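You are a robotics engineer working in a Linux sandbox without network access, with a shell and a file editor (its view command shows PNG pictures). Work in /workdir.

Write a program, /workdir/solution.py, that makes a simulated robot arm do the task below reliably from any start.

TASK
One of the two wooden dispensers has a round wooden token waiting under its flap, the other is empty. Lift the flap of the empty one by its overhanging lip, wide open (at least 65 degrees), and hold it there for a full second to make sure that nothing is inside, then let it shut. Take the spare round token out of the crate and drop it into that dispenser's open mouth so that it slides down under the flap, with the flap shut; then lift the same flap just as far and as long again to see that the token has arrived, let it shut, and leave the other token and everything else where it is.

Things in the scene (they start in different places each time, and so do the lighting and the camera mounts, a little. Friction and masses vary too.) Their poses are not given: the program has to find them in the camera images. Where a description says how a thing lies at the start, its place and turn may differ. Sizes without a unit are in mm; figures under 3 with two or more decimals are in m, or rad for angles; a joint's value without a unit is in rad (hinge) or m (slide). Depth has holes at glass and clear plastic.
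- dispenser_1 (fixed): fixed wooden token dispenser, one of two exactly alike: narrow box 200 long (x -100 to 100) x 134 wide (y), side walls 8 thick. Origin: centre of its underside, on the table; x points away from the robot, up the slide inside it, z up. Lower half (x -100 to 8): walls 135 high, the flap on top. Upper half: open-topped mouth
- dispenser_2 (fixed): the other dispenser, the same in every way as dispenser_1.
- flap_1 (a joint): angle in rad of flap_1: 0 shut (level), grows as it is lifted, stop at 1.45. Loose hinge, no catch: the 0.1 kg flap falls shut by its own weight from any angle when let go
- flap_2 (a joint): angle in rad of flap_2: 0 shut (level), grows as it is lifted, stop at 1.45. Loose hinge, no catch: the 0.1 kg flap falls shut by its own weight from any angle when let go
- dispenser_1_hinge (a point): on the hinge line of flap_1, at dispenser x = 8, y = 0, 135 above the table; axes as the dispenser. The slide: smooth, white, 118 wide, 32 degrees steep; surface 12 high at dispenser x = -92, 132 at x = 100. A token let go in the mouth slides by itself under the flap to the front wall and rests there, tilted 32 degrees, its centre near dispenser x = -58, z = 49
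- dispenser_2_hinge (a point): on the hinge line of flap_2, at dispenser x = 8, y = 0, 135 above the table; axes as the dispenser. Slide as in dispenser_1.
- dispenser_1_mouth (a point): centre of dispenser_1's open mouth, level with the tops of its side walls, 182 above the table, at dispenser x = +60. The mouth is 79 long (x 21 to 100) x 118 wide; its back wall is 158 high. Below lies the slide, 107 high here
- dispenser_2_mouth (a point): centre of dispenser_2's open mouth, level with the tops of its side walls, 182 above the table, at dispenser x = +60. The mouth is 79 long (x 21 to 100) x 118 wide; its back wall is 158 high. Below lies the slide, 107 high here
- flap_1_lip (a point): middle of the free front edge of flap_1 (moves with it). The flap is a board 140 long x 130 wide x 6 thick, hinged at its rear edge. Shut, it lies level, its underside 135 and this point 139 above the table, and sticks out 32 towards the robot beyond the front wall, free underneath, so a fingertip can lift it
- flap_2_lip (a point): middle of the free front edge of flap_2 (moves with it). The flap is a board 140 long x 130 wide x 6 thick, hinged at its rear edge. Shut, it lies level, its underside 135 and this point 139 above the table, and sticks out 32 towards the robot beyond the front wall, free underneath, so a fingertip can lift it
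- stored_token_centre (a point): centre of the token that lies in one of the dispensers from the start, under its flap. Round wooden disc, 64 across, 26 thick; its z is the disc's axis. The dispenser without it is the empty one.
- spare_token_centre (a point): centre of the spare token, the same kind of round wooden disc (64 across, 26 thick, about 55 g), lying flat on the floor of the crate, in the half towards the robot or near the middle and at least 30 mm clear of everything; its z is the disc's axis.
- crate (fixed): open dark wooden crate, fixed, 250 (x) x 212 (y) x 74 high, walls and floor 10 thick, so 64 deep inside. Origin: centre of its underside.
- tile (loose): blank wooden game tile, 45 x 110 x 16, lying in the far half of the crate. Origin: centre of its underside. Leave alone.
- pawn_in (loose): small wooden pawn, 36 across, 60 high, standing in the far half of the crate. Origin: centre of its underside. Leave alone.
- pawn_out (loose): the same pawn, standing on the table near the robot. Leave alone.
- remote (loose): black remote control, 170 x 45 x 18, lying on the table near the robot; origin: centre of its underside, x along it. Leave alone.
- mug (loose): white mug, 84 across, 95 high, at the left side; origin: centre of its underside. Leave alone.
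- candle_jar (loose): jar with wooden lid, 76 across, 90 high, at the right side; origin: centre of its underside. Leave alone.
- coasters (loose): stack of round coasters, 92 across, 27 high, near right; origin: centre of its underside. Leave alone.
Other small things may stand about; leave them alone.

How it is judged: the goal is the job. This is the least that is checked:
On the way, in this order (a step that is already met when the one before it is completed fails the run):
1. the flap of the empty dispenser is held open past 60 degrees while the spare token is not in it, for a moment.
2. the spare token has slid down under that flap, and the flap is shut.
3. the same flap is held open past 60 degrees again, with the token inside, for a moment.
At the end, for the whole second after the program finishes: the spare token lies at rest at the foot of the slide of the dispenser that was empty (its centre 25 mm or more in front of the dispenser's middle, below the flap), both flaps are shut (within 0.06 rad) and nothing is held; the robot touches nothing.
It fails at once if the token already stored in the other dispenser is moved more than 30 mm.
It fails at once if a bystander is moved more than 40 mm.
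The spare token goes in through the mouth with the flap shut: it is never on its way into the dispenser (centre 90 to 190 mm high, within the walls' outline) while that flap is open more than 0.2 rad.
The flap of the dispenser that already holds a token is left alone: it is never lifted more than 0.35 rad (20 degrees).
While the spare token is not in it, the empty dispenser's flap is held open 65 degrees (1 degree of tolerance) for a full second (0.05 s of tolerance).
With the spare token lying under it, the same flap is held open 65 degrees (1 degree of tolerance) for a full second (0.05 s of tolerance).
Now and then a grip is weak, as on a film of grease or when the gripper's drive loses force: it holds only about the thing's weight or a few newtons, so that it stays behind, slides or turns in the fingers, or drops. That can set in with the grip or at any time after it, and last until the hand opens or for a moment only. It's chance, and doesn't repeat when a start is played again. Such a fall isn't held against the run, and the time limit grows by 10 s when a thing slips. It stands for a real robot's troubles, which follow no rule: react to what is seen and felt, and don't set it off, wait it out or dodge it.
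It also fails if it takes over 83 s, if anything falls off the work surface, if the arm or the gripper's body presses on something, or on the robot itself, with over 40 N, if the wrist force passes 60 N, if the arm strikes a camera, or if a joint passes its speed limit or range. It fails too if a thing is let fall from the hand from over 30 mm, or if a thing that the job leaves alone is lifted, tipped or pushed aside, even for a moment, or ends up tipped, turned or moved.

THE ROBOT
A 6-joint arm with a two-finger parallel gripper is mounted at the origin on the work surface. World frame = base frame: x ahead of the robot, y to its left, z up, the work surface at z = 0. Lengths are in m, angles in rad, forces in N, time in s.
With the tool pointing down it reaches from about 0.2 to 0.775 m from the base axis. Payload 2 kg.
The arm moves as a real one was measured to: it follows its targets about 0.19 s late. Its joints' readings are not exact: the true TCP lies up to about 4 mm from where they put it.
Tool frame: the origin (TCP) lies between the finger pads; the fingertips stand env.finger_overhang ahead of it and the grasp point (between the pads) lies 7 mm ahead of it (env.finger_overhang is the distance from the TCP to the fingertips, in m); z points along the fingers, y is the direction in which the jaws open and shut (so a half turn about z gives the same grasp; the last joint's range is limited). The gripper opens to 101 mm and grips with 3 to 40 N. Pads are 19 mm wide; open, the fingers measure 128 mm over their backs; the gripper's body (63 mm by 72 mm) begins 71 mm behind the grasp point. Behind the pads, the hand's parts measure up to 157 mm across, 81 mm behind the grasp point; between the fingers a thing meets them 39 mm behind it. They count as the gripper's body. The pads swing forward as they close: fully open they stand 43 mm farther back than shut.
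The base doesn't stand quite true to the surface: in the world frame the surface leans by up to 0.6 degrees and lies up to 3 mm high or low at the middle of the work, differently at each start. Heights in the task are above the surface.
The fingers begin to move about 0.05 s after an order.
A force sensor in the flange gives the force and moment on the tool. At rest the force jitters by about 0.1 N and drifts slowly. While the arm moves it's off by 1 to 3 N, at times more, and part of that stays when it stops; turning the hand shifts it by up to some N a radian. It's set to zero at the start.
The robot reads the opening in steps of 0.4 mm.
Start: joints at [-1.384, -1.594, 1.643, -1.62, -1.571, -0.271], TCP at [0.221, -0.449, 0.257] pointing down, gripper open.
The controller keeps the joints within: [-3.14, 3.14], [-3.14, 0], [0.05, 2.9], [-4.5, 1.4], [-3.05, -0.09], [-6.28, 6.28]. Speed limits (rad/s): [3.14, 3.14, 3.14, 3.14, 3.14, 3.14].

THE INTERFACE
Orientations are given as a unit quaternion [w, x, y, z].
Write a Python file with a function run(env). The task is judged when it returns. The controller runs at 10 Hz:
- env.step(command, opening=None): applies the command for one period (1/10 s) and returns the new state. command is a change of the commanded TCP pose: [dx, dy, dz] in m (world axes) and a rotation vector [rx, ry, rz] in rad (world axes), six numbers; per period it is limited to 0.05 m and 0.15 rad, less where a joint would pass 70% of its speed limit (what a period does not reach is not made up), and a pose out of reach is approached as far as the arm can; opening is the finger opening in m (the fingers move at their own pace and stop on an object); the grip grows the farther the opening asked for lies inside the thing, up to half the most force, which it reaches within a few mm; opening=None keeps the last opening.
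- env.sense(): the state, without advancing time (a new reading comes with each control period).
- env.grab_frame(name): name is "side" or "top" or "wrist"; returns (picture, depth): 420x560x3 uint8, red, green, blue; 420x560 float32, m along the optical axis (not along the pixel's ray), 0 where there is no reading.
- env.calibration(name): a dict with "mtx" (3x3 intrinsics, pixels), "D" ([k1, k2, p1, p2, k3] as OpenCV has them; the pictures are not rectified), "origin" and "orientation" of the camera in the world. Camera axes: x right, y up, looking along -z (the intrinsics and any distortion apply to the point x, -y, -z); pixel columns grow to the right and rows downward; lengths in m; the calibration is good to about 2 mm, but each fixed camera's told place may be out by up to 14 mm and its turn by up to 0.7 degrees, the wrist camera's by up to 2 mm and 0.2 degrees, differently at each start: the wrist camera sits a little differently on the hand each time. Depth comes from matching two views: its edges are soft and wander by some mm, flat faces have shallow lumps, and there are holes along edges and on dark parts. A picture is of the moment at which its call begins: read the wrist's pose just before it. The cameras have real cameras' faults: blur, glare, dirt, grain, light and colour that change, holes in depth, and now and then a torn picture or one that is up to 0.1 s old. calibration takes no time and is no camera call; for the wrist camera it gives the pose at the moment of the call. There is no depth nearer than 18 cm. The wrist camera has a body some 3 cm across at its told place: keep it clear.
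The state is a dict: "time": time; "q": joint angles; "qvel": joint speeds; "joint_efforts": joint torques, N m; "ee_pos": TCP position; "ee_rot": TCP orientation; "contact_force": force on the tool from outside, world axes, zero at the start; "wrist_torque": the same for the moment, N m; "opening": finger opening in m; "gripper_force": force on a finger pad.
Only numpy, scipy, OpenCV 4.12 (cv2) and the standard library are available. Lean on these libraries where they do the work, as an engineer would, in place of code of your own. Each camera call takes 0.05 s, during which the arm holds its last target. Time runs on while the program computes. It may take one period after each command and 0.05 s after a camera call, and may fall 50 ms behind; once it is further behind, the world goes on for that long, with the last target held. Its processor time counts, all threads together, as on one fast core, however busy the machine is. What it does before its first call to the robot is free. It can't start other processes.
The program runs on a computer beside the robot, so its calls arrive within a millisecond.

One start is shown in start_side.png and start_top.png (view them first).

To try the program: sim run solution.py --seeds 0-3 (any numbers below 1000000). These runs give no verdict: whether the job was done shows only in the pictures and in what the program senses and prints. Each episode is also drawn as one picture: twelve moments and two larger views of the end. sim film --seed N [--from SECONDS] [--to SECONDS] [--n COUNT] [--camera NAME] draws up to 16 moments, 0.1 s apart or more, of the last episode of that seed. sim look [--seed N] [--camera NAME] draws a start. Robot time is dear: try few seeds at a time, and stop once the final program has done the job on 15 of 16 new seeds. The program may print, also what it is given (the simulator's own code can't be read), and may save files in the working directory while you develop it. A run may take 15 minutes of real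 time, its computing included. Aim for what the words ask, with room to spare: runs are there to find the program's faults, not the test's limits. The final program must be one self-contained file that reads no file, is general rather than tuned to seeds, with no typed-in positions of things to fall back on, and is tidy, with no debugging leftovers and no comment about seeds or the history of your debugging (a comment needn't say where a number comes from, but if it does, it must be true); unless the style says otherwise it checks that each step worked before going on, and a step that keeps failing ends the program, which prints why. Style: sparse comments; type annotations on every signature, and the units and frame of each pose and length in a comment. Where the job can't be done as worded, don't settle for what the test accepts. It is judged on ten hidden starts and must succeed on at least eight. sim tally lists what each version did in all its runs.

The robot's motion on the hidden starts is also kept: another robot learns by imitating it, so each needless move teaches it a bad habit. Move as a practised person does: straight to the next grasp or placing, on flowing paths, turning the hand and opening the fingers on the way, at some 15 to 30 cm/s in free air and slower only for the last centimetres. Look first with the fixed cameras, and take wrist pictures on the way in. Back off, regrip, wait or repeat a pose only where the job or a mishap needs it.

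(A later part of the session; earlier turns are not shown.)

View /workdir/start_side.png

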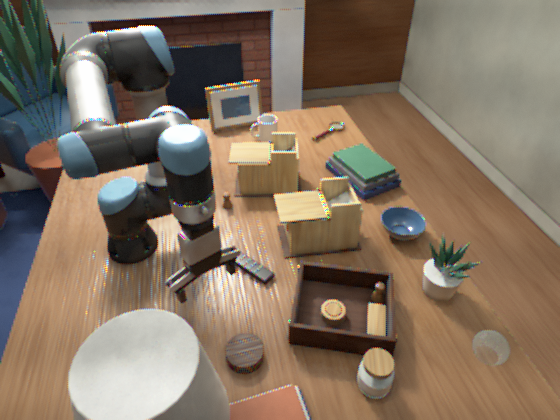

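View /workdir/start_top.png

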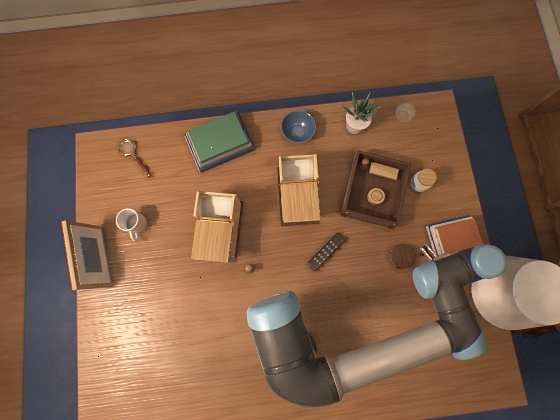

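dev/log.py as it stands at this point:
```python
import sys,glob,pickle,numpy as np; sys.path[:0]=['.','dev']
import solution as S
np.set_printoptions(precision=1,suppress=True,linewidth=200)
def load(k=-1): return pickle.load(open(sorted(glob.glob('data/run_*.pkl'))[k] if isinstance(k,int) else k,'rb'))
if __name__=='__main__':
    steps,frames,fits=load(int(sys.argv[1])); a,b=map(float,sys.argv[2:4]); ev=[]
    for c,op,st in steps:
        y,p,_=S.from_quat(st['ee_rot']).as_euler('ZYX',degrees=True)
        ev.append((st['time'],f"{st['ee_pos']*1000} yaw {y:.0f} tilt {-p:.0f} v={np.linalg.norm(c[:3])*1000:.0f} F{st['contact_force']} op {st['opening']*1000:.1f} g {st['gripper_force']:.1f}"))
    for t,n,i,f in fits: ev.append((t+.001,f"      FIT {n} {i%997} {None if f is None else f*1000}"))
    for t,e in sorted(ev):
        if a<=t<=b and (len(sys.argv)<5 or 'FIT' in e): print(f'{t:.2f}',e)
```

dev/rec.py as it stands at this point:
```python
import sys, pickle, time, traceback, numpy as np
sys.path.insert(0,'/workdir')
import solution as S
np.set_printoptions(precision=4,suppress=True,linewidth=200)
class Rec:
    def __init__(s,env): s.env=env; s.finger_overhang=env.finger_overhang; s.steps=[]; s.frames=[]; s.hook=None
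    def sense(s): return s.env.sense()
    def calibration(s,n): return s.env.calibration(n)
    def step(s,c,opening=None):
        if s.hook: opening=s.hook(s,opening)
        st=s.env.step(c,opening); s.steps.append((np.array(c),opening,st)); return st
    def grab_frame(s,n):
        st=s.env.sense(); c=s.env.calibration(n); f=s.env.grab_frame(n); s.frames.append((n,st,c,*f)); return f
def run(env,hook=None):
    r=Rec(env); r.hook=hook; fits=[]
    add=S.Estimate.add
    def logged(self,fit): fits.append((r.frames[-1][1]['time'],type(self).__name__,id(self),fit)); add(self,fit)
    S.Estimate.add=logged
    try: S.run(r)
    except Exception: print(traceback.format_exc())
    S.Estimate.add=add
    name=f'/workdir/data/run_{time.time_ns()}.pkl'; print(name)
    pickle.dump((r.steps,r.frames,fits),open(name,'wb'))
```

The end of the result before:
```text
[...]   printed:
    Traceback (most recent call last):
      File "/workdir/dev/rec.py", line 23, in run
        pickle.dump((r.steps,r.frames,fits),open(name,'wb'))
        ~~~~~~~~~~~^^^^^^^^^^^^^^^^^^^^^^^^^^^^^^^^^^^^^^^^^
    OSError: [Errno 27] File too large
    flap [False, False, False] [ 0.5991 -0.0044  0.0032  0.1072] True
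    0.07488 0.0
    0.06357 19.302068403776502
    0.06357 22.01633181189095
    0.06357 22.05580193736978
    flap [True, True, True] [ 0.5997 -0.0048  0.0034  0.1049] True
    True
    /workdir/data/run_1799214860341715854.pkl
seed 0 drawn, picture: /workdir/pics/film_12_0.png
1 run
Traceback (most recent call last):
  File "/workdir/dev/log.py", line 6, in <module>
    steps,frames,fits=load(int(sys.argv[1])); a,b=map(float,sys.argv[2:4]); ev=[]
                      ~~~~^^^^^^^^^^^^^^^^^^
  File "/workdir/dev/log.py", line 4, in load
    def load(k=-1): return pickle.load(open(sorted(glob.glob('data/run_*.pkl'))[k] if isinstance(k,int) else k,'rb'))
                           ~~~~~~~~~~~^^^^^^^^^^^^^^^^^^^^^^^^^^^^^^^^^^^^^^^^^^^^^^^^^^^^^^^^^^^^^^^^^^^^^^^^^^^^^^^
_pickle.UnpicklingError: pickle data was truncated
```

View /workdir/pics/film_12_0.png

```bash
cd /workdir; ls -la data | tail -4; df -h . | tail -1; sim film --seed 0 --from 16 --to 20.5 --n 16 --camera wrist
```

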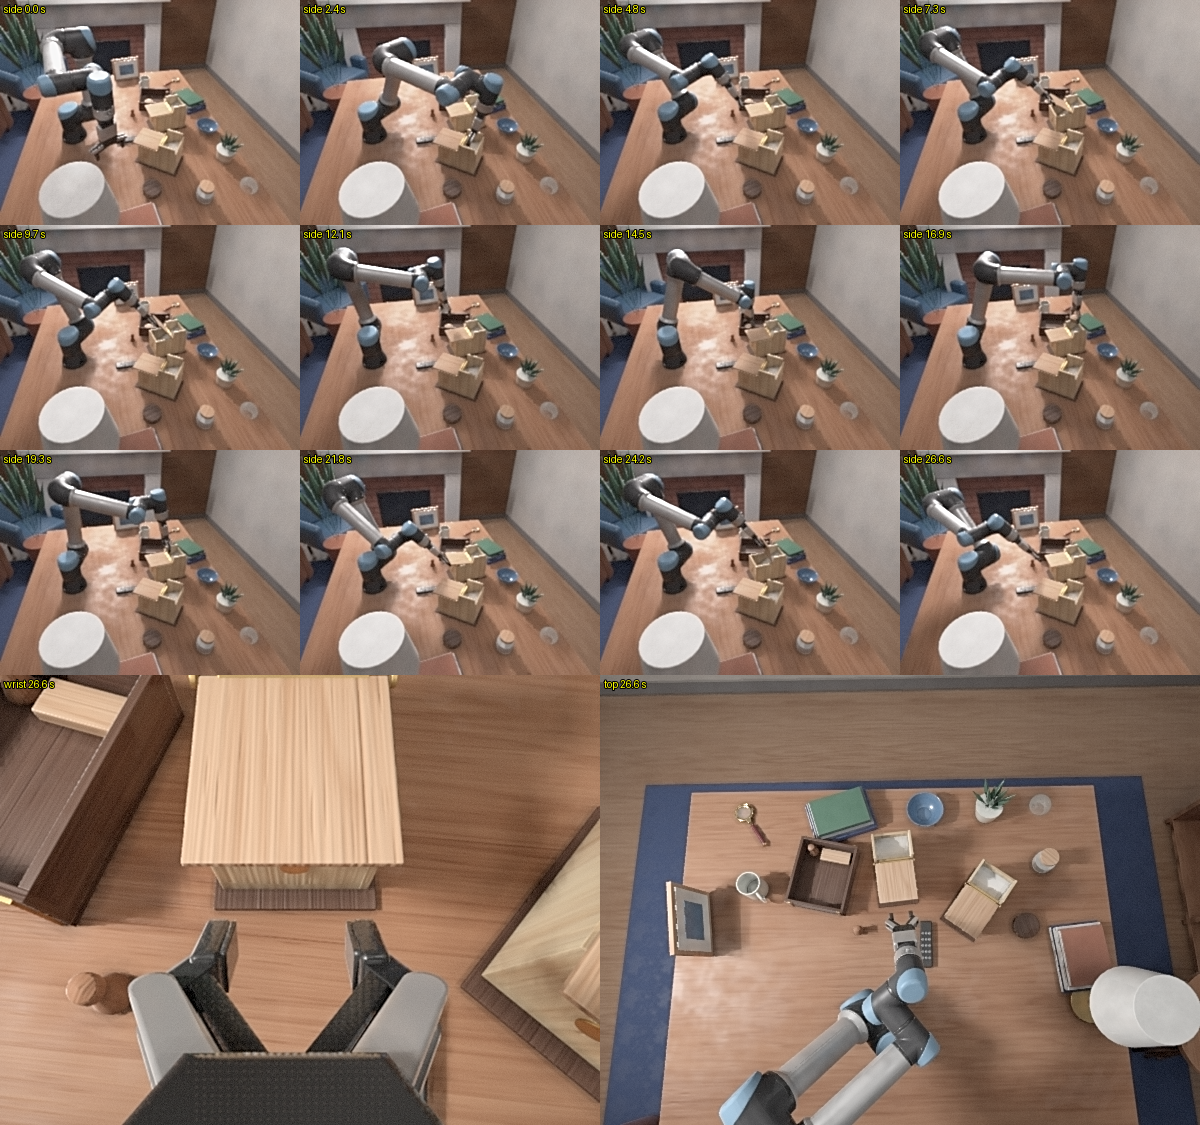

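```text
-rw-r--r-- 1 agent agent 11527266 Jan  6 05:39 start_4.pkl
-rw-r--r-- 1 agent agent 11527266 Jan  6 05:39 start_5.pkl
-rw-r--r-- 1 agent agent 11527266 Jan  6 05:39 start_6.pkl
-rw-r--r-- 1 agent agent 11527266 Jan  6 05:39 start_7.pkl
/dev/vda        252G  2.0G   80G   3% /
picture: /workdir/pics/part_0_0.png
```

View /workdir/pics/part_0_0.png

```bash
cd /workdir; rm data/run_*; python3 - <<'E'
s=open('dev/rec.py').read()
s=s.replace("s.frames.append((n,st,c,*f))","s.frames.append((n,st,c,f[0][::2,::2].copy(),(f[1]*20000).clip(0,65535).astype(np.uint16)))")
s=s.replace("pickle.dump((r.steps,r.frames,fits),open(name,'wb'))","pickle.dump((r.steps,r.frames[:95],fits),open(name,'wb'))")
open('dev/rec.py','w').write(s)
E
sim run dev/rec.py --seeds 1-3;  python3 dev/log.py 0 0 40
```

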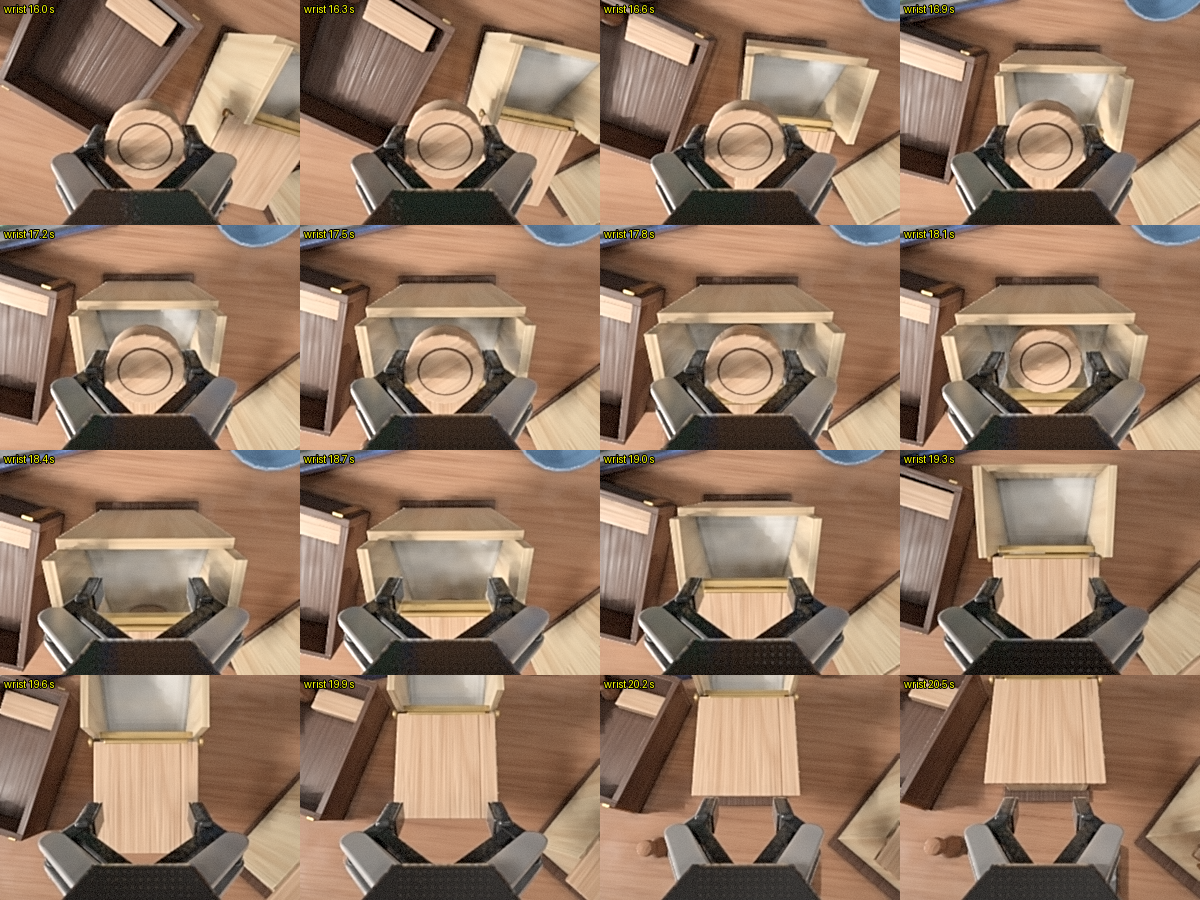

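```text
seed 1: ran (30.32 s, 0.47 s of it while the program computed)
  peaks (forces smoothed over 0.04 s; joint_speed as a share of its limit): {'wrist_N': 13.46, 'joint_speed': 0.47}
  printed:
    flap [False, False, False] [ 0.5428 -0.2798  0.     -0.0366] True
    0.07488 0.0
    0.06318 16.701942086219788
    0.06318 20.49073040485382
    0.06318 20.51566332578659
    flap [True, True, True] [ 0.5426 -0.2798  0.0001 -0.0387] True
    True
    /workdir/data/run_1799214932458566005.pkl
seed 2: ran (29.02 s, 0.47 s of it while the program computed)
  peaks (forces smoothed over 0.04 s; joint_speed as a share of its limit): {'wrist_N': 21.62, 'joint_speed': 0.51}
  printed:
    flap [False, False, False] [ 0.6058 -0.0317 -0.001  -0.1969] True
    0.07488 0.0
    0.06357 20.56502163904952
    0.06357 22.25344032727662
    0.06357 22.438721952275955
    flap [True, True, True] [ 0.606  -0.0316 -0.0011 -0.1958] True
    True
    /workdir/data/run_1799214928772358705.pkl
seed 3: ran (29.93 s, 0.48 s of it while the program computed)
  peaks (forces smoothed over 0.04 s; joint_speed as a share of its limit): {'wrist_N': 8.59, 'joint_speed': 0.55}
  printed:
    flap [False, False, False] [ 0.5949 -0.2144 -0.001  -0.1467] True
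    0.07488 0.0
    0.06318 16.638976335525513
    0.06318 20.05581557750702
    0.06318 20.068155527114868
    flap [True, True, True] [ 0.5952 -0.2147 -0.0006 -0.1483] True
    True
    /workdir/data/run_1799214928393827287.pkl
seed 1 drawn, picture: /workdir/pics/film_15_1.png
seed 2 drawn, picture: /workdir/pics/film_15_2.png
seed 3 drawn, picture: /workdir/pics/film_15_3.png
3 run
0.73 [ 221.1 -448.5  257. ] yaw -64 tilt -0 v=1 F[ 0.  -0.1 -0.2] op 100.6 g 0.0
0.83 [ 222.  -448.1  256.9] yaw -64 tilt -0 v=8 F[-0.5  0.3 -0.6] op 100.6 g 0.0
0.93 [ 226.4 -446.1  256.2] yaw -63 tilt -0 v=18 F[-1.  -0.7 -0.6] op 100.6 g 0.0
1.03 [ 236.8 -441.7  254.7] yaw -62 tilt -0 v=25 F[-1.3 -0.3 -1.5] op 100.6 g 0.0
1.13 [ 253.5 -434.4  252.4] yaw -60 tilt -1 v=26 F[-0.6  0.1 -0.9] op 100.6 g 0.0
1.23 [ 274.2 -425.4  249.6] yaw -58 tilt -1 v=26 F[-1.   0.4  0.2] op 100.6 g 0.0
1.33 [ 296.6 -415.5  246.4] yaw -55 tilt -2 v=26 F[-0.7 -0.6  0.1] op 100.6 g 0.0
1.43 [ 319.8 -405.2  243.2] yaw -52 tilt -3 v=26 F[-0.   0.2  0.5] op 100.6 g 0.0
1.53 [ 343.1 -394.8  239.9] yaw -50 tilt -3 v=26 F[-1.  -1.1 -0.6] op 100.6 g 0.0
1.63 [ 366.6 -384.3  236.6] yaw -47 tilt -4 v=26 F[-1.3 -0.6 -0.1] op 100.6 g 0.0
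1.73 [ 390.1 -373.8  233.4] yaw -44 tilt -4 v=26 F[ 0.8 -1.   0.7] op 100.6 g 0.0
1.83 [ 413.6 -363.3  230.1] yaw -41 tilt -5 v=26 F[-1.  -1.4 -0.1] op 100.6 g 0.0
1.93 [ 437.1 -352.8  226.8] yaw -39 tilt -5 v=26 F[-0.8 -1.2 -0.5] op 100.6 g 0.0
1.93       FIT Dispenser 183 [ 602.5 -208.7   -2.4 -129.7]
2.08 [ 468.3 -338.3  222.2] yaw -35 tilt -6 v=29 F[-2.2  0.2 -0. ] op 100.6 g 0.0
2.18 [ 487.7 -327.7  219.4] yaw -33 tilt -7 v=28 F[-1.6 -0.1 -0.8] op 100.6 g 0.0
2.18       FIT Dispenser 183 [ 597.1 -215.1   -0.9 -139.8]
2.33 [ 517.  -310.7  214.8] yaw -29 tilt -7 v=25 F[-1.1  1.  -0.5] op 100.6 g 0.0
2.43 [ 535.3 -301.   212.2] yaw -27 tilt -8 v=26 F[-1.5 -0.5  0.9] op 100.6 g 0.0
2.43       FIT Dispenser 183 [ 606.1 -206.3   -2.2 -111.9]
2.58 [ 563.1 -286.8  208.1] yaw -23 tilt -9 v=30 F[-1.6 -0.3 -1.6] op 100.6 g 0.0
2.68 [ 582.5 -276.6  205.5] yaw -21 tilt -9 v=28 F[-1.7 -0.2 -1.4] op 100.6 g 0.0
2.68       FIT Dispenser 183 [ 595.4 -215.3   -0.8 -141. ]
2.83 [ 612.1 -260.3  201.1] yaw -17 tilt -10 v=20 F[-1.3  0.6  0.2] op 100.6 g 0.0
2.93 [ 628.4 -252.4  198.8] yaw -15 tilt -10 v=18 F[-1.9  0.2 -0.8] op 100.6 g 0.0
2.93       FIT Dispenser 183 [ 596.4 -215.5   -0.6 -142. ]
3.08 [ 649.8 -242.6  195.4] yaw -13 tilt -11 v=14 F[-3.   0.2 -1.2] op 100.6 g 0.0
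3.18 [ 661.3 -237.6  193.8] yaw -11 tilt -11 v=11 F[-2.   0.5 -0.7] op 100.6 g 0.0
3.18       FIT Dispenser 183 [ 597.  -215.4   -0.6 -144.6]
3.33 [ 675.2 -231.3  191.6] yaw -10 tilt -12 v=7 F[-1.5 -0.5 -0.5] op 100.6 g 0.0
3.43 [ 681.5 -228.5  190.7] yaw -9 tilt -12 v=3 F[-2.4  0.2 -0. ] op 100.6 g 0.0
3.43       FIT Dispenser 183 [ 597.1 -215.1   -0.6 -148.6]
3.58 [ 687.5 -225.9  189.8] yaw -8 tilt -12 v=1 F[-2.4  0.5 -0.6] op 100.6 g 0.0
3.68 [ 689.4 -225.2  189.6] yaw -8 tilt -12 v=0 F[-2.  -0.1 -0.5] op 100.6 g 0.0
3.68       FIT Dispenser 183 [ 597.2 -215.2   -0.6 -146.8]
3.73       FIT Dispenser 183 [ 597.2 -215.3   -0.6 -146.9]
3.78       FIT Dispenser 183 [ 597.2 -215.1   -0.6 -148. ]
3.93 [ 690.7 -224.8  189.5] yaw -8 tilt -12 v=1 F[-2.   0.4 -0.5] op 100.6 g 0.0
3.93       FIT Dispenser 183 [ 597.3 -215.2   -0.6 -147.2]
4.08 [ 689.5 -224.7  189.5] yaw -8 tilt -12 v=8 F[-1.8  0.4 -0.2] op 100.6 g 0.0
4.18 [ 685.4 -224.3  189.9] yaw -8 tilt -11 v=18 F[ 0.2  0.4 -1.6] op 100.6 g 0.0
4.18       FIT Dispenser 183 [ 595.7 -215.2   -1.  -146.7]
4.33 [ 670.7 -222.7  192.4] yaw -8 tilt -8 v=25 F[-0.9 -1.3 -1.2] op 100.6 g 0.0
4.43 [ 655.6 -221.2  194.5] yaw -8 tilt -5 v=26 F[-0.8  0.  -0. ] op 100.6 g 0.0
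4.43       FIT Dispenser 183 [ 596.9 -215.1   -0.2 -147. ]
4.58 [ 626.6 -217.6  198.4] yaw -8 tilt 1 v=26 F[-0.7  0.4  0.3] op 100.6 g 0.0
4.68 [ 606.5 -215.1  200.5] yaw -8 tilt 5 v=26 F[-0.6 -0.2 -0.4] op 100.6 g 0.0
4.68       FIT Dispenser 183 [ 595.1 -214.9   -0.5 -144.9]
4.83 [ 575.  -210.9  203.9] yaw -8 tilt 11 v=26 F[-1.2  1.4 -1.6] op 100.6 g 0.0
4.93 [ 554.4 -208.3  206.1] yaw -8 tilt 14 v=26 F[-0.7  0.5 -1.6] op 100.6 g 0.0
4.93       FIT Dispenser 183 [ 584.5 -213.4   -0.3 -146.1]
5.08 [ 522.8 -204.   209.3] yaw -8 tilt 20 v=25 F[-0.6 -0.6 -0.5] op 100.6 g 0.0
5.18 [ 502.9 -201.4  211. ] yaw -8 tilt 24 v=21 F[-1.6 -0.5 -0.5] op 100.6 g 0.0
5.18       FIT Dispenser 183 [ 595.7 -214.9    0.2 -145.3]
5.33 [ 475.2 -197.5  211.5] yaw -9 tilt 30 v=17 F[-1.1  0.5 -0.7] op 100.6 g 0.0
5.43 [ 460.3 -195.3  209.9] yaw -8 tilt 32 v=14 F[-1.4  0.6  0.1] op 98.3 g 0.0
5.43       FIT Dispenser 183 [ 591.3 -214.2    1.3 -147.6]
5.58 [ 442.7 -192.7  203.8] yaw -8 tilt 36 v=12 F[-1.4  0.3 -0.7] op 84.6 g 0.0
5.68 [ 435.5 -191.7  197.1] yaw -8 tilt 38 v=13 F[-2.2  0.2  0.1] op 71.8 g 0.0
5.68       FIT Dispenser 183 [ 592.5 -214.5   -1.8 -148.5]
5.83 [ 429.4 -190.8  183.4] yaw -8 tilt 39 v=15 F[-1.7  0.  -0.7] op 50.3 g 0.0
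5.93 [ 428.4 -190.9  172.6] yaw -8 tilt 40 v=16 F[-1.7  1.   0. ] op 49.9 g 0.0
5.93       FIT Dispenser 183 [ 594.8 -214.2   -1.  -146.8]
6.08 [ 429.  -190.9  154.2] yaw -8 tilt 40 v=16 F[-1.7  0.3 -1.2] op 49.9 g 0.0
6.18 [ 430.1 -191.1  142.1] yaw -8 tilt 40 v=14 F[-1.2 -0.3 -0.5] op 49.9 g 0.0
6.18       FIT Dispenser 183 [ 594.9 -214.1   -1.2 -147. ]
6.33 [ 432.7 -191.2  124.5] yaw -8 tilt 40 v=11 F[-2.2  0.5 -1.5] op 49.9 g 0.0
6.43 [ 435.9 -191.6  116. ] yaw -8 tilt 40 v=9 F[-1.9 -0.1 -1.1] op 49.9 g 0.0
6.53 [ 441.1 -192.2  109.2] yaw -8 tilt 40 v=9 F[-2.7  0.6 -0.5] op 49.9 g 0.0
6.63 [ 448.  -193.1  104.6] yaw -8 tilt 40 v=8 F[-1.3  1.3 -0.7] op 49.9 g 0.0
6.73 [ 455.4 -194.1  101.5] yaw -8 tilt 40 v=5 F[-1.4  0.6 -1. ] op 49.9 g 0.0
6.83 [ 461.4 -194.8  100.6] yaw -8 tilt 40 v=5 F[-2.3  0.2 -1.5] op 49.9 g 0.0
6.93 [ 464.7 -195.2  103. ] yaw -8 tilt 40 v=6 F[-1.6  0.3 -1.4] op 49.9 g 0.0
7.03 [ 466.3 -195.4  107.8] yaw -8 tilt 40 v=10 F[-1.6 -0.4 -1.6] op 49.9 g 0.0
7.13 [ 467.  -195.5  115.5] yaw -8 tilt 40 v=14 F[-0.6  0.4 -3.3] op 49.9 g 0.4
7.23 [ 467.5 -195.7  126.4] yaw -8 tilt 40 v=16 F[-2.9  0.4 -2.5] op 49.9 g 1.0
7.33 [ 468.7 -196.1  140.3] yaw -8 tilt 40 v=16 F[-2.8 -0.2 -1.3] op 49.9 g 0.3
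7.43 [ 471.  -196.5  155.3] yaw -8 tilt 40 v=16 F[-1.7  0.2 -2.5] op 49.9 g 0.2
7.53 [ 474.7 -197.1  170.4] yaw -8 tilt 40 v=16 F[-0.6 -0.1 -1.9] op 49.9 g 0.2
7.63 [ 480.  -197.8  185.2] yaw -8 tilt 40 v=16 F[-1.7  0.7 -1.9] op 49.9 g 0.2
7.73 [ 486.9 -198.8  199.2] yaw -8 tilt 40 v=16 F[-1.9 -0.5 -1.6] op 49.9 g 0.2
7.83 [ 495.5 -200.1  212.3] yaw -8 tilt 40 v=16 F[-1.6 -0.6 -1.6] op 49.9 g 0.2
7.93 [ 505.9 -201.6  223.9] yaw -8 tilt 40 v=16 F[-2.6  0.6 -0.7] op 49.9 g 0.2
8.03 [ 517.8 -203.4  233.8] yaw -8 tilt 40 v=15 F[-2.7 -0.3 -0.6] op 49.9 g 0.2
8.13 [ 530.6 -205.3  241.7] yaw -8 tilt 40 v=10 F[-2.6 -0.9 -0.8] op 49.9 g 0.2
8.23 [ 541.8 -206.9  247. ] yaw -8 tilt 40 v=3 F[-2.   0.3 -0.7] op 49.9 g 0.1
8.33 [ 549.  -207.8  250. ] yaw -8 tilt 40 v=0 F[-1.3 -0.3 -1.1] op 49.9 g 0.1
8.43 [ 552.4 -208.1  251.2] yaw -8 tilt 40 v=0 F[-1.7 -0.2 -1. ] op 49.9 g 0.1
8.68 [ 554.3 -208.4  252. ] yaw -8 tilt 40 v=0 F[-2.1  0.7 -1.6] op 49.9 g 0.1
8.78 [ 554.4 -208.4  252.1] yaw -8 tilt 40 v=0 F[-2.1  0.7 -1.5] op 49.9 g 0.1
8.88 [ 554.4 -208.4  252.1] yaw -8 tilt 40 v=0 F[-2.2  0.4 -1.8] op 49.9 g 0.1
8.98 [ 554.4 -208.4  252.1] yaw -8 tilt 40 v=0 F[-2.   0.6 -1.7] op 49.9 g 0.1
9.08 [ 554.5 -208.4  252.1] yaw -8 tilt 40 v=0 F[-2.   0.7 -1.7] op 49.9 g 0.1
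9.18 [ 554.5 -208.4  252.1] yaw -8 tilt 40 v=0 F[-2.1  0.6 -1.9] op 49.9 g 0.1
9.28 [ 554.5 -208.4  252.1] yaw -8 tilt 40 v=0 F[-2.   0.5 -1.7] op 49.9 g 0.1
9.38 [ 554.5 -208.4  252.1] yaw -8 tilt 40 v=0 F[-2.   0.6 -1.8] op 49.9 g 0.1
9.48 [ 554.5 -208.4  252.1] yaw -8 tilt 40 v=0 F[-2.2  0.7 -1.5] op 49.9 g 0.1
9.58 [ 554.4 -208.4  252.1] yaw -8 tilt 40 v=1 F[-1.9  0.6 -1.6] op 49.9 g 0.1
9.68 [ 553.8 -208.3  251.8] yaw -8 tilt 40 v=5 F[-1.8  0.4 -1.1] op 49.9 g 0.1
9.78 [ 551.1 -207.9  250.7] yaw -8 tilt 40 v=11 F[-1.3  0.4 -0.7] op 49.9 g 0.1
9.88 [ 544.7 -207.   247.8] yaw -8 tilt 40 v=15 F[-0.7 -0.2  0.1] op 49.9 g 0.1
9.98 [ 534.7 -205.7  242.8] yaw -8 tilt 40 v=16 F[-1.2 -0.4 -1.3] op 49.9 g 0.1
10.08 [ 523.  -204.   235.5] yaw -8 tilt 40 v=16 F[-1.4  0.8 -1.2] op 49.9 g 0.1
10.18 [ 511.1 -202.3  226.3] yaw -8 tilt 40 v=16 F[-1.6  0.4 -1.4] op 49.9 g 0.2
10.28 [ 499.7 -200.7  215.8] yaw -8 tilt 40 v=16 F[-1.6 -0.8 -0.5] op 49.9 g 0.2
10.38 [ 489.2 -199.1  204.1] yaw -8 tilt 40 v=16 F[-1.8  0.9 -1.5] op 49.9 g 0.2
10.48 [ 479.8 -197.8  191.5] yaw -8 tilt 40 v=16 F[-2.4  0.3 -1.4] op 49.9 g 0.2
10.58 [ 471.8 -196.6  178. ] yaw -8 tilt 40 v=14 F[-1.3  0.6 -1.6] op 49.9 g 0.2
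10.68 [ 465.4 -195.6  164.7] yaw -8 tilt 40 v=11 F[-2.2 -0.  -2.2] op 49.9 g 0.2
10.78 [ 460.8 -194.8  152.8] yaw -8 tilt 40 v=9 F[-2.4  0.6 -1.8] op 49.9 g 0.2
10.88 [ 457.6 -194.3  142.8] yaw -8 tilt 40 v=7 F[-1.8  0.3 -1.8] op 49.9 g 0.2
10.98 [ 454.8 -193.8  134.6] yaw -8 tilt 40 v=6 F[-1.2 -0.1 -1.8] op 49.9 g 0.2
11.08 [ 451.1 -193.2  128.7] yaw -8 tilt 40 v=9 F[-0.8  0.7 -1.8] op 49.9 g 0.0
11.18 [ 444.9 -192.2  125.8] yaw -8 tilt 40 v=11 F[-0.7  1.  -1.5] op 49.9 g 0.0
11.28 [ 436.9 -191.1  127.6] yaw -8 tilt 40 v=16 F[-1.7 -0.  -2.6] op 49.9 g 0.0
11.38 [ 429.4 -190.2  135.8] yaw -8 tilt 40 v=22 F[-1.6  0.4 -1.7] op 49.9 g 0.0
11.48 [ 424.2 -189.5  150.8] yaw -8 tilt 40 v=22 F[-3.1  0.3 -2.4] op 49.9 g 0.0
11.58 [ 421.4 -187.1  169.6] yaw -9 tilt 40 v=19 F[-2.2 -0.1 -0.6] op 49.9 g 0.0
11.68 [ 420.4 -180.9  187.6] yaw -9 tilt 39 v=19 F[-2.  -0.5 -1. ] op 55.0 g 0.0
11.78 [ 421.1 -169.3  201.4] yaw -10 tilt 38 v=22 F[-3.1 -0.8 -0.9] op 67.9 g 0.0
11.88 [ 423.2 -152.2  209.9] yaw -12 tilt 37 v=25 F[-0.6 -0.3  0. ] op 79.6 g 0.0
11.98 [ 426.6 -130.8  213.9] yaw -14 tilt 35 v=26 F[-1.4  0.6 -1.7] op 79.9 g 0.0
12.08 [ 430.6 -107.   215.4] yaw -16 tilt 32 v=26 F[-1.7  0.2 -0.7] op 79.9 g 0.0
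12.18 [435.  -82.3 216.1] yaw -19 tilt 30 v=26 F[-2.2 -0.6 -0.3] op 79.9 g 0.0
12.28 [439.6 -57.2 216.5] yaw -21 tilt 28 v=26 F[-2.1  0.5  0.3] op 79.9 g 0.0
12.38 [444.4 -31.9 216.7] yaw -24 tilt 26 v=26 F[-1.3  0.9 -0.8] op 79.9 g 0.0
12.48 [449.2  -6.5 216.8] yaw -26 tilt 24 v=26 F[-0.6  0.1 -1. ] op 79.9 g 0.0
12.58 [454.   19.  216.9] yaw -29 tilt 22 v=26 F[-1.1  0.1 -1.6] op 79.9 g 0.0
12.68 [458.8  44.6 216.9] yaw -31 tilt 19 v=26 F[-0.8  1.  -0.1] op 79.9 g 0.0
12.78 [463.5  70.2 216.9] yaw -34 tilt 17 v=26 F[-1.2  0.3 -0.6] op 79.9 g 0.0
12.88 [468.2  95.8 216.7] yaw -36 tilt 15 v=26 F[-0.3  0.4 -1.2] op 79.9 g 0.0
12.98 [472.9 121.4 216.6] yaw -39 tilt 13 v=26 F[-0.2  0.5 -0.6] op 79.9 g 0.0
13.08 [477.6 147.  216.4] yaw -41 tilt 11 v=26 F[-1.1 -0.3 -0.5] op 79.9 g 0.0
13.08       FIT Estimate 519 None
13.23 [483.4 180.8 215.9] yaw -45 tilt 8 v=25 F[-1.5 -1.  -0.7] op 79.9 g 0.0
13.33 [486.9 200.8 215. ] yaw -46 tilt 6 v=21 F[-1.4 -0.6  0.5] op 79.9 g 0.0
13.33       FIT Estimate 519 [505.4 286.6  25.   -4.2 -28.9 999.6]
13.48 [491.8 228.2 211.5] yaw -49 tilt 4 v=23 F[ 0.3 -0.4 -0.3] op 79.9 g 0.0
13.58 [495.5 245.  206.8] yaw -51 tilt 3 v=19 F[-1.1 -0.5 -2. ] op 79.9 g 0.0
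13.58       FIT Estimate 519 [507.5 278.3  22.5  -3.3 -13.7 999.9]
13.73 [500.3 265.6 195.1] yaw -52 tilt 1 v=17 F[-0.8 -0.6 -0.2] op 79.9 g 0.0
13.83 [502.7 272.9 184.2] yaw -53 tilt 1 v=19 F[ 0.5 -0.   0.3] op 79.9 g 0.0
13.83       FIT Estimate 519 [506.9 271.9  24.1  -8.3  -6.8 999.9]
13.98 [505.2 277.5 163.8] yaw -53 tilt 0 v=20 F[-1.1  0.5  0.1] op 79.9 g 0.0
14.08 [506.2 277.3 149.1] yaw -53 tilt 0 v=20 F[-1.6  0.6  0.3] op 79.9 g 0.0
14.08       FIT Estimate 519 [506.  271.5  24.  -15.2  -7.8 999.9]
14.23 [506.6 275.5 125.6] yaw -53 tilt 0 v=20 F[-0.4 -0.4 -0.7] op 79.9 g 0.0
14.33 [506.9 274.5 110.3] yaw -53 tilt 0 v=19 F[0.3 0.2 0.3] op 79.9 g 0.0
14.33       FIT Estimate 519 [504.6 270.2  23.8 -15.6  -8.4 999.8]
14.48 [506.6 273.2  87.2] yaw -53 tilt -0 v=15 F[-0.4  0.5 -1. ] op 79.9 g 0.0
14.58 [506.6 272.7  74.2] yaw -53 tilt -0 v=11 F[-0.4 -0.5 -0. ] op 79.9 g 0.0
14.68 [506.4 272.2  61.8] yaw -53 tilt -0 v=8 F[-0.7 -0.1 -0.6] op 79.9 g 0.0
14.78 [506.2 271.9  51.5] yaw -53 tilt -0 v=7 F[-0.4 -0.6 -0.8] op 79.9 g 0.0
14.88 [506.1 271.7  42.9] yaw -53 tilt -0 v=4 F[-1.1  0.1 -0.2] op 79.9 g 0.0
14.98 [506.  271.5  36.6] yaw -53 tilt -0 v=1 F[-0.6 -0.1 -0.6] op 79.9 g 0.0
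15.08 [505.9 271.4  33. ] yaw -53 tilt -0 v=0 F[-0.9 -0.7 -0.6] op 79.9 g 0.0
15.18 [505.9 271.4  31.4] yaw -53 tilt -0 v=0 F[-0.  -0.  -0.5] op 74.9 g 0.0
15.28 [506.  271.4  30.9] yaw -53 tilt 0 v=0 F[-4.3 -1.4 13.4] op 63.2 g 16.6
15.38 [506.2 271.4  31.1] yaw -53 tilt 0 v=0 F[-2.2 -0.7  8. ] op 63.2 g 20.1
15.48 [506.2 271.5  31.1] yaw -53 tilt 0 v=0 F[-2.2 -0.5  7.9] op 63.2 g 20.1
15.58 [506.2 271.5  31.2] yaw -53 tilt 0 v=1 F[-1.1  0.1  5.2] op 63.2 g 19.9
15.68 [505.9 271.4  31.8] yaw -53 tilt -0 v=8 F[ 0.1  0.1 -1.6] op 63.2 g 22.4
15.78 [505.7 271.3  36.3] yaw -53 tilt -0 v=18 F[ 0.2 -0.3 -2.3] op 63.2 g 22.4
15.88 [505.8 271.3  47.7] yaw -53 tilt -0 v=25 F[-0.5 -0.4 -2.7] op 63.2 g 22.4
15.98 [506.1 271.4  66. ] yaw -53 tilt -0 v=26 F[ 0.3 -1.5 -2.5] op 63.2 g 22.4
16.08 [506.5 271.5  88.8] yaw -53 tilt -0 v=26 F[-0.9  0.3 -3.6] op 63.2 g 22.4
16.18 [506.8 271.6 113.6] yaw -53 tilt -0 v=25 F[ 0.2 -0.9 -1.4] op 63.2 g 22.4
16.28 [507.  271.2 138.8] yaw -53 tilt -0 v=23 F[ 0.3 -0.5 -0.4] op 63.2 g 22.4
16.38 [507.5 269.6 163. ] yaw -53 tilt 0 v=20 F[-0.7  0.2 -0.7] op 63.2 g 22.4
16.48 [508.7 265.4 184.7] yaw -53 tilt 0 v=19 F[-0.5  0.4 -1.9] op 63.2 g 22.4
16.58 [510.9 257.7 202.7] yaw -52 tilt 0 v=19 F[-1.2  1.4 -0.7] op 63.2 g 22.4
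16.68 [514.4 245.8 216.4] yaw -51 tilt 0 v=21 F[-0.2  0.5 -0.9] op 63.2 g 22.4
16.78 [519.3 229.8 225.7] yaw -50 tilt 0 v=24 F[-0.1  1.  -1.1] op 63.2 g 22.4
16.88 [525.3 210.  231. ] yaw -48 tilt 0 v=26 F[-0.7  1.4 -1.8] op 63.2 g 22.4
16.98 [532.2 187.5 233.4] yaw -46 tilt 0 v=26 F[-0.9  0.  -1.5] op 63.2 g 22.4
17.08 [539.5 163.7 234.4] yaw -44 tilt 0 v=26 F[-0.3  1.4  0. ] op 63.2 g 22.4
17.18 [547.  139.2 234.8] yaw -41 tilt -0 v=26 F[-0.3  1.5 -1.8] op 63.2 g 22.4
17.28 [554.6 114.4 234.9] yaw -39 tilt -0 v=26 F[-0.3 -0.1 -2.8] op 63.2 g 22.4
17.38 [562.1  89.7 234.9] yaw -37 tilt -0 v=26 F[-1.1 -0.3 -1.5] op 63.2 g 22.4
17.48 [569.7  64.8 234.9] yaw -35 tilt -0 v=26 F[-0.4  0.5 -2.1] op 63.2 g 22.4
17.58 [577.3  40.  235. ] yaw -32 tilt -0 v=26 F[-1.1  0.7 -1.2] op 63.2 g 22.4
17.68 [584.8  15.1 235. ] yaw -30 tilt -0 v=26 F[ 0.1  0.6 -0.3] op 63.2 g 22.4
17.68       FIT Dispenser 183 None
17.83 [594.7 -17.9 234.9] yaw -27 tilt -0 v=26 F[-1.7  1.9 -1.2] op 63.2 g 22.4
17.93 [600.8 -38.  235.1] yaw -25 tilt -0 v=26 F[-1.3  1.3 -1.5] op 63.2 g 22.4
17.93       FIT Dispenser 183 [ 607.7 -228.    -0.5 -124.2]
18.08 [610.  -68.4 235. ] yaw -23 tilt -0 v=26 F[-1.8  1.2 -1. ] op 63.2 g 22.4
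18.18 [616.  -88.  235.1] yaw -21 tilt -0 v=26 F[-0.5 -0.2 -1.3] op 63.2 g 22.4
18.18       FIT Dispenser 183 [ 597.4 -214.3   -0.3 -146.3]
18.33 [ 625.1 -118.2  235. ] yaw -18 tilt -0 v=26 F[-1.5  2.  -0.4] op 63.2 g 22.4
18.43 [ 631.2 -137.7  235.1] yaw -16 tilt -0 v=25 F[-2.1  1.2 -0.2] op 63.2 g 22.4
18.43       FIT Dispenser 183 [ 595.9 -214.    -0.7 -152.3]
18.58 [ 640.1 -167.   234.3] yaw -14 tilt -0 v=21 F[-1.4  0.6 -1.5] op 63.2 g 22.4
18.68 [ 645.3 -183.7  232.6] yaw -12 tilt 0 v=16 F[-1.9  1.  -1.3] op 63.2 g 22.4
18.68       FIT Dispenser 183 [ 596.  -214.9   -0.4 -143.9]
18.83 [ 651.6 -204.3  226.2] yaw -10 tilt -0 v=14 F[-1.4 -0.3 -0.3] op 63.2 g 22.4
18.93 [ 654.4 -213.1  219.3] yaw -9 tilt 0 v=14 F[-1.5 -0.2 -0.2] op 63.2 g 22.4
18.93       FIT Dispenser 183 [ 596.2 -215.2   -0.2 -144.1]
19.08 [ 656.7 -220.7  205. ] yaw -9 tilt -0 v=12 F[-1.7  0.2 -1.1] op 63.2 g 22.4
19.18 [ 657.4 -222.6  195.6] yaw -9 tilt -0 v=8 F[-2.1 -0.8 -1.2] op 63.2 g 22.4
19.28 [ 657.6 -223.3  186.3] yaw -8 tilt -0 v=6 F[-1.8 -0.3 -0.9] op 63.2 g 22.4
19.38 [ 657.8 -223.6  178.7] yaw -8 tilt -0 v=6 F[-1.5 -0.7 -1.1] op 63.2 g 22.4
19.48 [ 657.8 -223.8  172.1] yaw -8 tilt -0 v=6 F[-1.5 -0.3 -1.8] op 63.2 g 22.4
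19.58 [ 657.9 -223.8  165.9] yaw -8 tilt -0 v=6 F[-1.4  0.2 -0.9] op 63.2 g 22.4
19.68 [ 657.9 -223.8  160.1] yaw -8 tilt -0 v=4 F[-1.2  0.8 -0.6] op 63.2 g 22.4
19.78 [ 657.8 -223.8  155.3] yaw -8 tilt -0 v=1 F[-1.3 -0.7 -1.1] op 63.2 g 22.4
19.88 [ 657.8 -223.8  152.5] yaw -8 tilt -0 v=0 F[-1.4  0.7 -0.9] op 63.2 g 22.4
19.98 [ 657.8 -223.8  151.3] yaw -8 tilt -0 v=0 F[-1.7  0.9 -0.5] op 63.2 g 22.4
20.13 [ 657.8 -223.8  150.7] yaw -8 tilt -0 v=0 F[-1.8  0.7  0.2] op 68.2 g 0.0
20.23 [ 657.9 -223.8  150.7] yaw -8 tilt 0 v=0 F[-1.8  0.6  0.1] op 74.1 g 0.0
20.33 [ 657.9 -223.8  150.7] yaw -8 tilt -0 v=1 F[-2.   0.6  0. ] op 74.1 g 0.0
20.43 [ 657.8 -223.8  151.3] yaw -8 tilt -0 v=5 F[-1.9  0.4 -0.6] op 74.1 g 0.0
20.53 [ 657.8 -223.8  154.2] yaw -8 tilt -0 v=11 F[-1.6  0.1 -0.9] op 74.1 g 0.0
20.63 [ 657.8 -223.8  161.2] yaw -8 tilt -0 v=15 F[-1.6  0.4 -1.9] op 74.1 g 0.0
20.73 [ 657.7 -223.9  172.4] yaw -8 tilt 0 v=15 F[-2.7 -0.2 -1. ] op 74.1 g 0.0
20.83 [ 656.2 -223.7  185.5] yaw -8 tilt 0 v=14 F[-0.4 -0.1 -0.5] op 74.1 g 0.0
20.93 [ 650.9 -223.   197.6] yaw -8 tilt 1 v=18 F[0.2 0.4 0.7] op 74.1 g 0.0
20.93       FIT Dispenser 183 [ 596.  -215.2   -0.2 -145.1]
21.08 [ 635.7 -221.   209.7] yaw -8 tilt 4 v=23 F[-1.4 -0.1 -0.2] op 74.1 g 0.0
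21.18 [ 620.8 -219.1  213.7] yaw -8 tilt 6 v=26 F[ 0.9  1.  -0.2] op 74.1 g 0.0
21.18       FIT Dispenser 183 [ 588.7 -214.1   -0.3 -146. ]
21.33 [ 592.6 -215.3  216.7] yaw -8 tilt 11 v=26 F[-1.1  0.8 -2. ] op 74.1 g 0.0
21.43 [ 572.7 -212.6  217.6] yaw -8 tilt 14 v=26 F[-1.3  1.6 -0.4] op 74.1 g 0.0
21.43       FIT Dispenser 183 [ 595.3 -214.9   -0.  -146.9]
21.58 [ 541.4 -208.1  218.3] yaw -8 tilt 20 v=26 F[-1.4  0.7 -0. ] op 74.1 g 0.0
21.68 [ 521.  -205.2  218.7] yaw -8 tilt 23 v=24 F[-1.1  0.3  0.4] op 74.1 g 0.0
21.68       FIT Dispenser 183 [ 595.2 -215.     0.1 -144.1]
21.83 [ 491.  -200.6  218.2] yaw -9 tilt 28 v=21 F[-1.6 -0.4 -0.1] op 74.1 g 0.0
21.93 [ 473.7 -198.   216.5] yaw -8 tilt 31 v=17 F[-2.1  0.3  0.2] op 74.1 g 0.0
21.93       FIT Dispenser 183 [ 589.9 -213.8    1.2 -147.6]
22.08 [ 451.9 -194.5  211.2] yaw -8 tilt 35 v=14 F[-1.1  0.3 -1.4] op 69.0 g 0.0
22.18 [ 441.9 -192.9  205.4] yaw -8 tilt 37 v=13 F[-1.8 -0.3 -0.4] op 56.2 g 0.0
22.18       FIT Dispenser 183 [ 594.7 -214.6   -0.2 -150. ]
22.33 [ 431.8 -191.3  193.2] yaw -8 tilt 39 v=14 F[-3.1  1.2  0.3] op 49.9 g 0.0
22.43 [ 428.9 -190.9  183.3] yaw -8 tilt 39 v=16 F[-2.3  0.2 -0.1] op 49.9 g 0.0
22.43       FIT Dispenser 183 [ 595.2 -215.    -1.  -152.1]
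22.58 [ 427.8 -190.6  165.8] yaw -8 tilt 40 v=16 F[-1.7 -0.2 -0.2] op 49.9 g 0.0
22.68 [ 428.6 -190.7  153.7] yaw -8 tilt 40 v=16 F[-1.7 -0.5  0.6] op 49.9 g 0.0
22.68       FIT Dispenser 183 [ 595.3 -214.3   -1.1 -146.7]
22.83 [ 430.4 -190.8  134.8] yaw -8 tilt 40 v=13 F[-1.8 -0.  -1. ] op 49.9 g 0.0
22.93 [ 432.7 -191.   124.3] yaw -8 tilt 40 v=10 F[-1.2 -0.1 -0.4] op 49.9 g 0.0
23.03 [ 436.8 -191.6  115. ] yaw -8 tilt 40 v=9 F[-1.1 -0.  -0.7] op 49.9 g 0.0
23.13 [ 442.8 -192.3  108.4] yaw -9 tilt 40 v=9 F[-2.   0.5 -0.9] op 49.9 g 0.0
23.23 [ 450.1 -193.3  104. ] yaw -9 tilt 40 v=8 F[-1.3  0.9 -0.6] op 49.9 g 0.0
23.33 [ 457.4 -194.3  101.3] yaw -9 tilt 40 v=4 F[-0.8 -0.7 -1.1] op 49.9 g 0.0
23.43 [ 462.7 -195.   101.3] yaw -9 tilt 40 v=6 F[-1.2  0.2 -1.8] op 49.9 g 0.0
23.53 [ 465.6 -195.3  104.3] yaw -9 tilt 40 v=7 F[-1.5  0.3 -1.7] op 49.9 g 0.0
23.63 [ 466.8 -195.5  109.9] yaw -9 tilt 40 v=11 F[-1.1  0.3 -1.1] op 49.9 g 0.0
23.73 [ 467.4 -195.7  118.4] yaw -9 tilt 40 v=15 F[-2.6  0.9 -1.9] op 49.9 g 0.7
23.83 [ 468.1 -195.9  130.2] yaw -9 tilt 40 v=16 F[-2.1  1.9 -1.7] op 49.9 g 0.6
23.93 [ 469.5 -196.3  144.5] yaw -9 tilt 40 v=16 F[-1.   0.9 -1.2] op 49.9 g 0.2
24.03 [ 472.2 -196.8  159.6] yaw -9 tilt 40 v=16 F[-0.7  0.9 -1.8] op 49.9 g 0.2
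24.13 [ 476.3 -197.4  174.6] yaw -8 tilt 40 v=16 F[-2.3  0.6 -1.6] op 49.9 g 0.2
24.23 [ 482.  -198.2  189.2] yaw -8 tilt 40 v=16 F[-2.   0.5 -1.2] op 49.9 g 0.2
24.33 [ 489.3 -199.3  203.1] yaw -8 tilt 40 v=16 F[-1.9  1.2 -2.4] op 49.9 g 0.2
24.43 [ 498.4 -200.7  215.8] yaw -8 tilt 40 v=16 F[-2.7 -0.5 -1.1] op 49.9 g 0.2
24.53 [ 509.2 -202.3  227. ] yaw -8 tilt 40 v=16 F[-2.1  0.  -1.2] op 49.9 g 0.2
24.63 [ 521.4 -204.1  236.4] yaw -8 tilt 40 v=15 F[-2.5  0.1 -0.7] op 49.9 g 0.2
24.73 [ 534.1 -206.   243.7] yaw -8 tilt 40 v=8 F[-1.9 -0.5 -0.7] op 49.9 g 0.2
24.83 [ 544.4 -207.4  248.4] yaw -8 tilt 40 v=2 F[-1.5  0.1 -1.3] op 49.9 g 0.1
24.93 [ 550.5 -208.1  250.8] yaw -8 tilt 40 v=0 F[-1.3  0.2 -1.1] op 49.9 g 0.1
25.03 [ 553.2 -208.5  251.8] yaw -8 tilt 40 v=0 F[-1.5  0.9 -1. ] op 49.9 g 0.1
25.28 [ 554.7 -208.7  252.4] yaw -8 tilt 40 v=0 F[-2.   0.8 -1.4] op 49.9 g 0.1
25.38 [ 554.7 -208.6  252.4] yaw -8 tilt 40 v=0 F[-1.9  0.8 -1.3] op 49.9 g 0.1
25.48 [ 554.8 -208.6  252.4] yaw -8 tilt 40 v=0 F[-2.   0.5 -1.1] op 49.9 g 0.1
25.58 [ 554.8 -208.6  252.4] yaw -8 tilt 40 v=0 F[-2.   0.7 -1.3] op 49.9 g 0.1
25.68 [ 554.8 -208.7  252.4] yaw -8 tilt 40 v=0 F[-2.   0.6 -1.2] op 49.9 g 0.1
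25.78 [ 554.8 -208.6  252.5] yaw -8 tilt 40 v=0 F[-1.9  0.9 -1. ] op 49.9 g 0.1
25.88 [ 554.8 -208.6  252.5] yaw -8 tilt 40 v=0 F[-2.   0.8 -1. ] op 49.9 g 0.1
25.98 [ 554.8 -208.6  252.5] yaw -8 tilt 40 v=0 F[-2.   0.6 -1.3] op 49.9 g 0.1
26.08 [ 554.8 -208.6  252.4] yaw -8 tilt 40 v=0 F[-2.1  0.9 -1.3] op 49.9 g 0.1
26.18 [ 554.7 -208.7  252.4] yaw -8 tilt 40 v=1 F[-1.7  0.7 -1. ] op 49.9 g 0.1
26.28 [ 554.1 -208.6  252.2] yaw -8 tilt 40 v=5 F[-1.5  0.6 -0.9] op 49.9 g 0.1
26.38 [ 551.4 -208.2  251. ] yaw -8 tilt 40 v=11 F[-0.4 -0.3 -0.7] op 49.9 g 0.1
26.48 [ 545.  -207.3  248.2] yaw -8 tilt 40 v=15 F[-0.6  0.1 -1. ] op 49.9 g 0.1
26.58 [ 535.1 -205.9  243.2] yaw -8 tilt 40 v=16 F[-1.8  0.2 -0. ] op 49.9 g 0.1
26.68 [ 523.3 -204.2  235.9] yaw -8 tilt 40 v=16 F[-1.6  0.6 -0.9] op 49.9 g 0.1
26.78 [ 511.4 -202.5  226.7] yaw -8 tilt 40 v=16 F[-1.   1.  -1.2] op 49.9 g 0.1
26.88 [ 500.  -200.8  216.2] yaw -8 tilt 40 v=16 F[-0.9  0.2 -0.9] op 49.9 g 0.2
26.98 [ 489.5 -199.3  204.5] yaw -8 tilt 40 v=16 F[-1.2 -0.2 -1.8] op 49.9 g 0.2
27.08 [ 480.2 -197.9  191.8] yaw -8 tilt 40 v=16 F[-1.7  0.  -1.3] op 49.9 g 0.2
27.18 [ 472.1 -196.7  178.4] yaw -8 tilt 40 v=14 F[-2.1 -0.1 -2.1] op 49.9 g 0.2
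27.28 [ 465.7 -195.7  165.1] yaw -9 tilt 40 v=11 F[-2.2  1.  -1.8] op 49.9 g 0.2
27.38 [ 461.2 -195.   153.2] yaw -9 tilt 40 v=9 F[-1.6  0.8 -1.2] op 49.9 g 0.2
27.48 [ 458.  -194.4  143.2] yaw -9 tilt 40 v=7 F[-1.3  0.4 -1.7] op 49.9 g 0.2
27.58 [ 455.2 -193.9  135. ] yaw -9 tilt 40 v=6 F[-0.8 -0.2 -2.7] op 49.9 g 0.2
27.68 [ 451.4 -193.3  129.1] yaw -9 tilt 40 v=9 F[-0.9 -0.8 -0.8] op 49.9 g 0.0
27.78 [ 445.2 -192.3  126.1] yaw -9 tilt 40 v=11 F[-1.5 -0.5 -1.3] op 49.9 g 0.0
27.88 [ 436.9 -191.1  126.8] yaw -9 tilt 40 v=12 F[-1.1  0.3 -1.6] op 49.9 g 0.0
27.98 [ 428.6 -190.1  131.9] yaw -9 tilt 40 v=14 F[-0.7 -0.3 -2.4] op 49.9 g 0.0
28.08 [ 421.7 -189.3  141.2] yaw -9 tilt 40 v=16 F[-1.1  0.  -1.9] op 49.9 g 0.0
28.18 [ 416.3 -188.6  153.4] yaw -9 tilt 40 v=12 F[-0.6 -0.4 -1.9] op 49.9 g 0.0
28.28 [ 412.  -188.   165.7] yaw -8 tilt 40 v=7 F[-1.2  0.1 -0.6] op 49.9 g 0.0
28.38 [ 409.  -187.4  175. ] yaw -8 tilt 40 v=2 F[-1.7  0.4 -0.5] op 49.9 g 0.0
28.48 [ 407.3 -186.9  180.4] yaw -8 tilt 40 v=0 F[-1.6  0.7 -0.9] op 49.9 g 0.0
28.58 [ 406.5 -186.7  182.7] yaw -8 tilt 40 v=0 F[-1.3  0.4 -1.4] op 49.9 g 0.0
```

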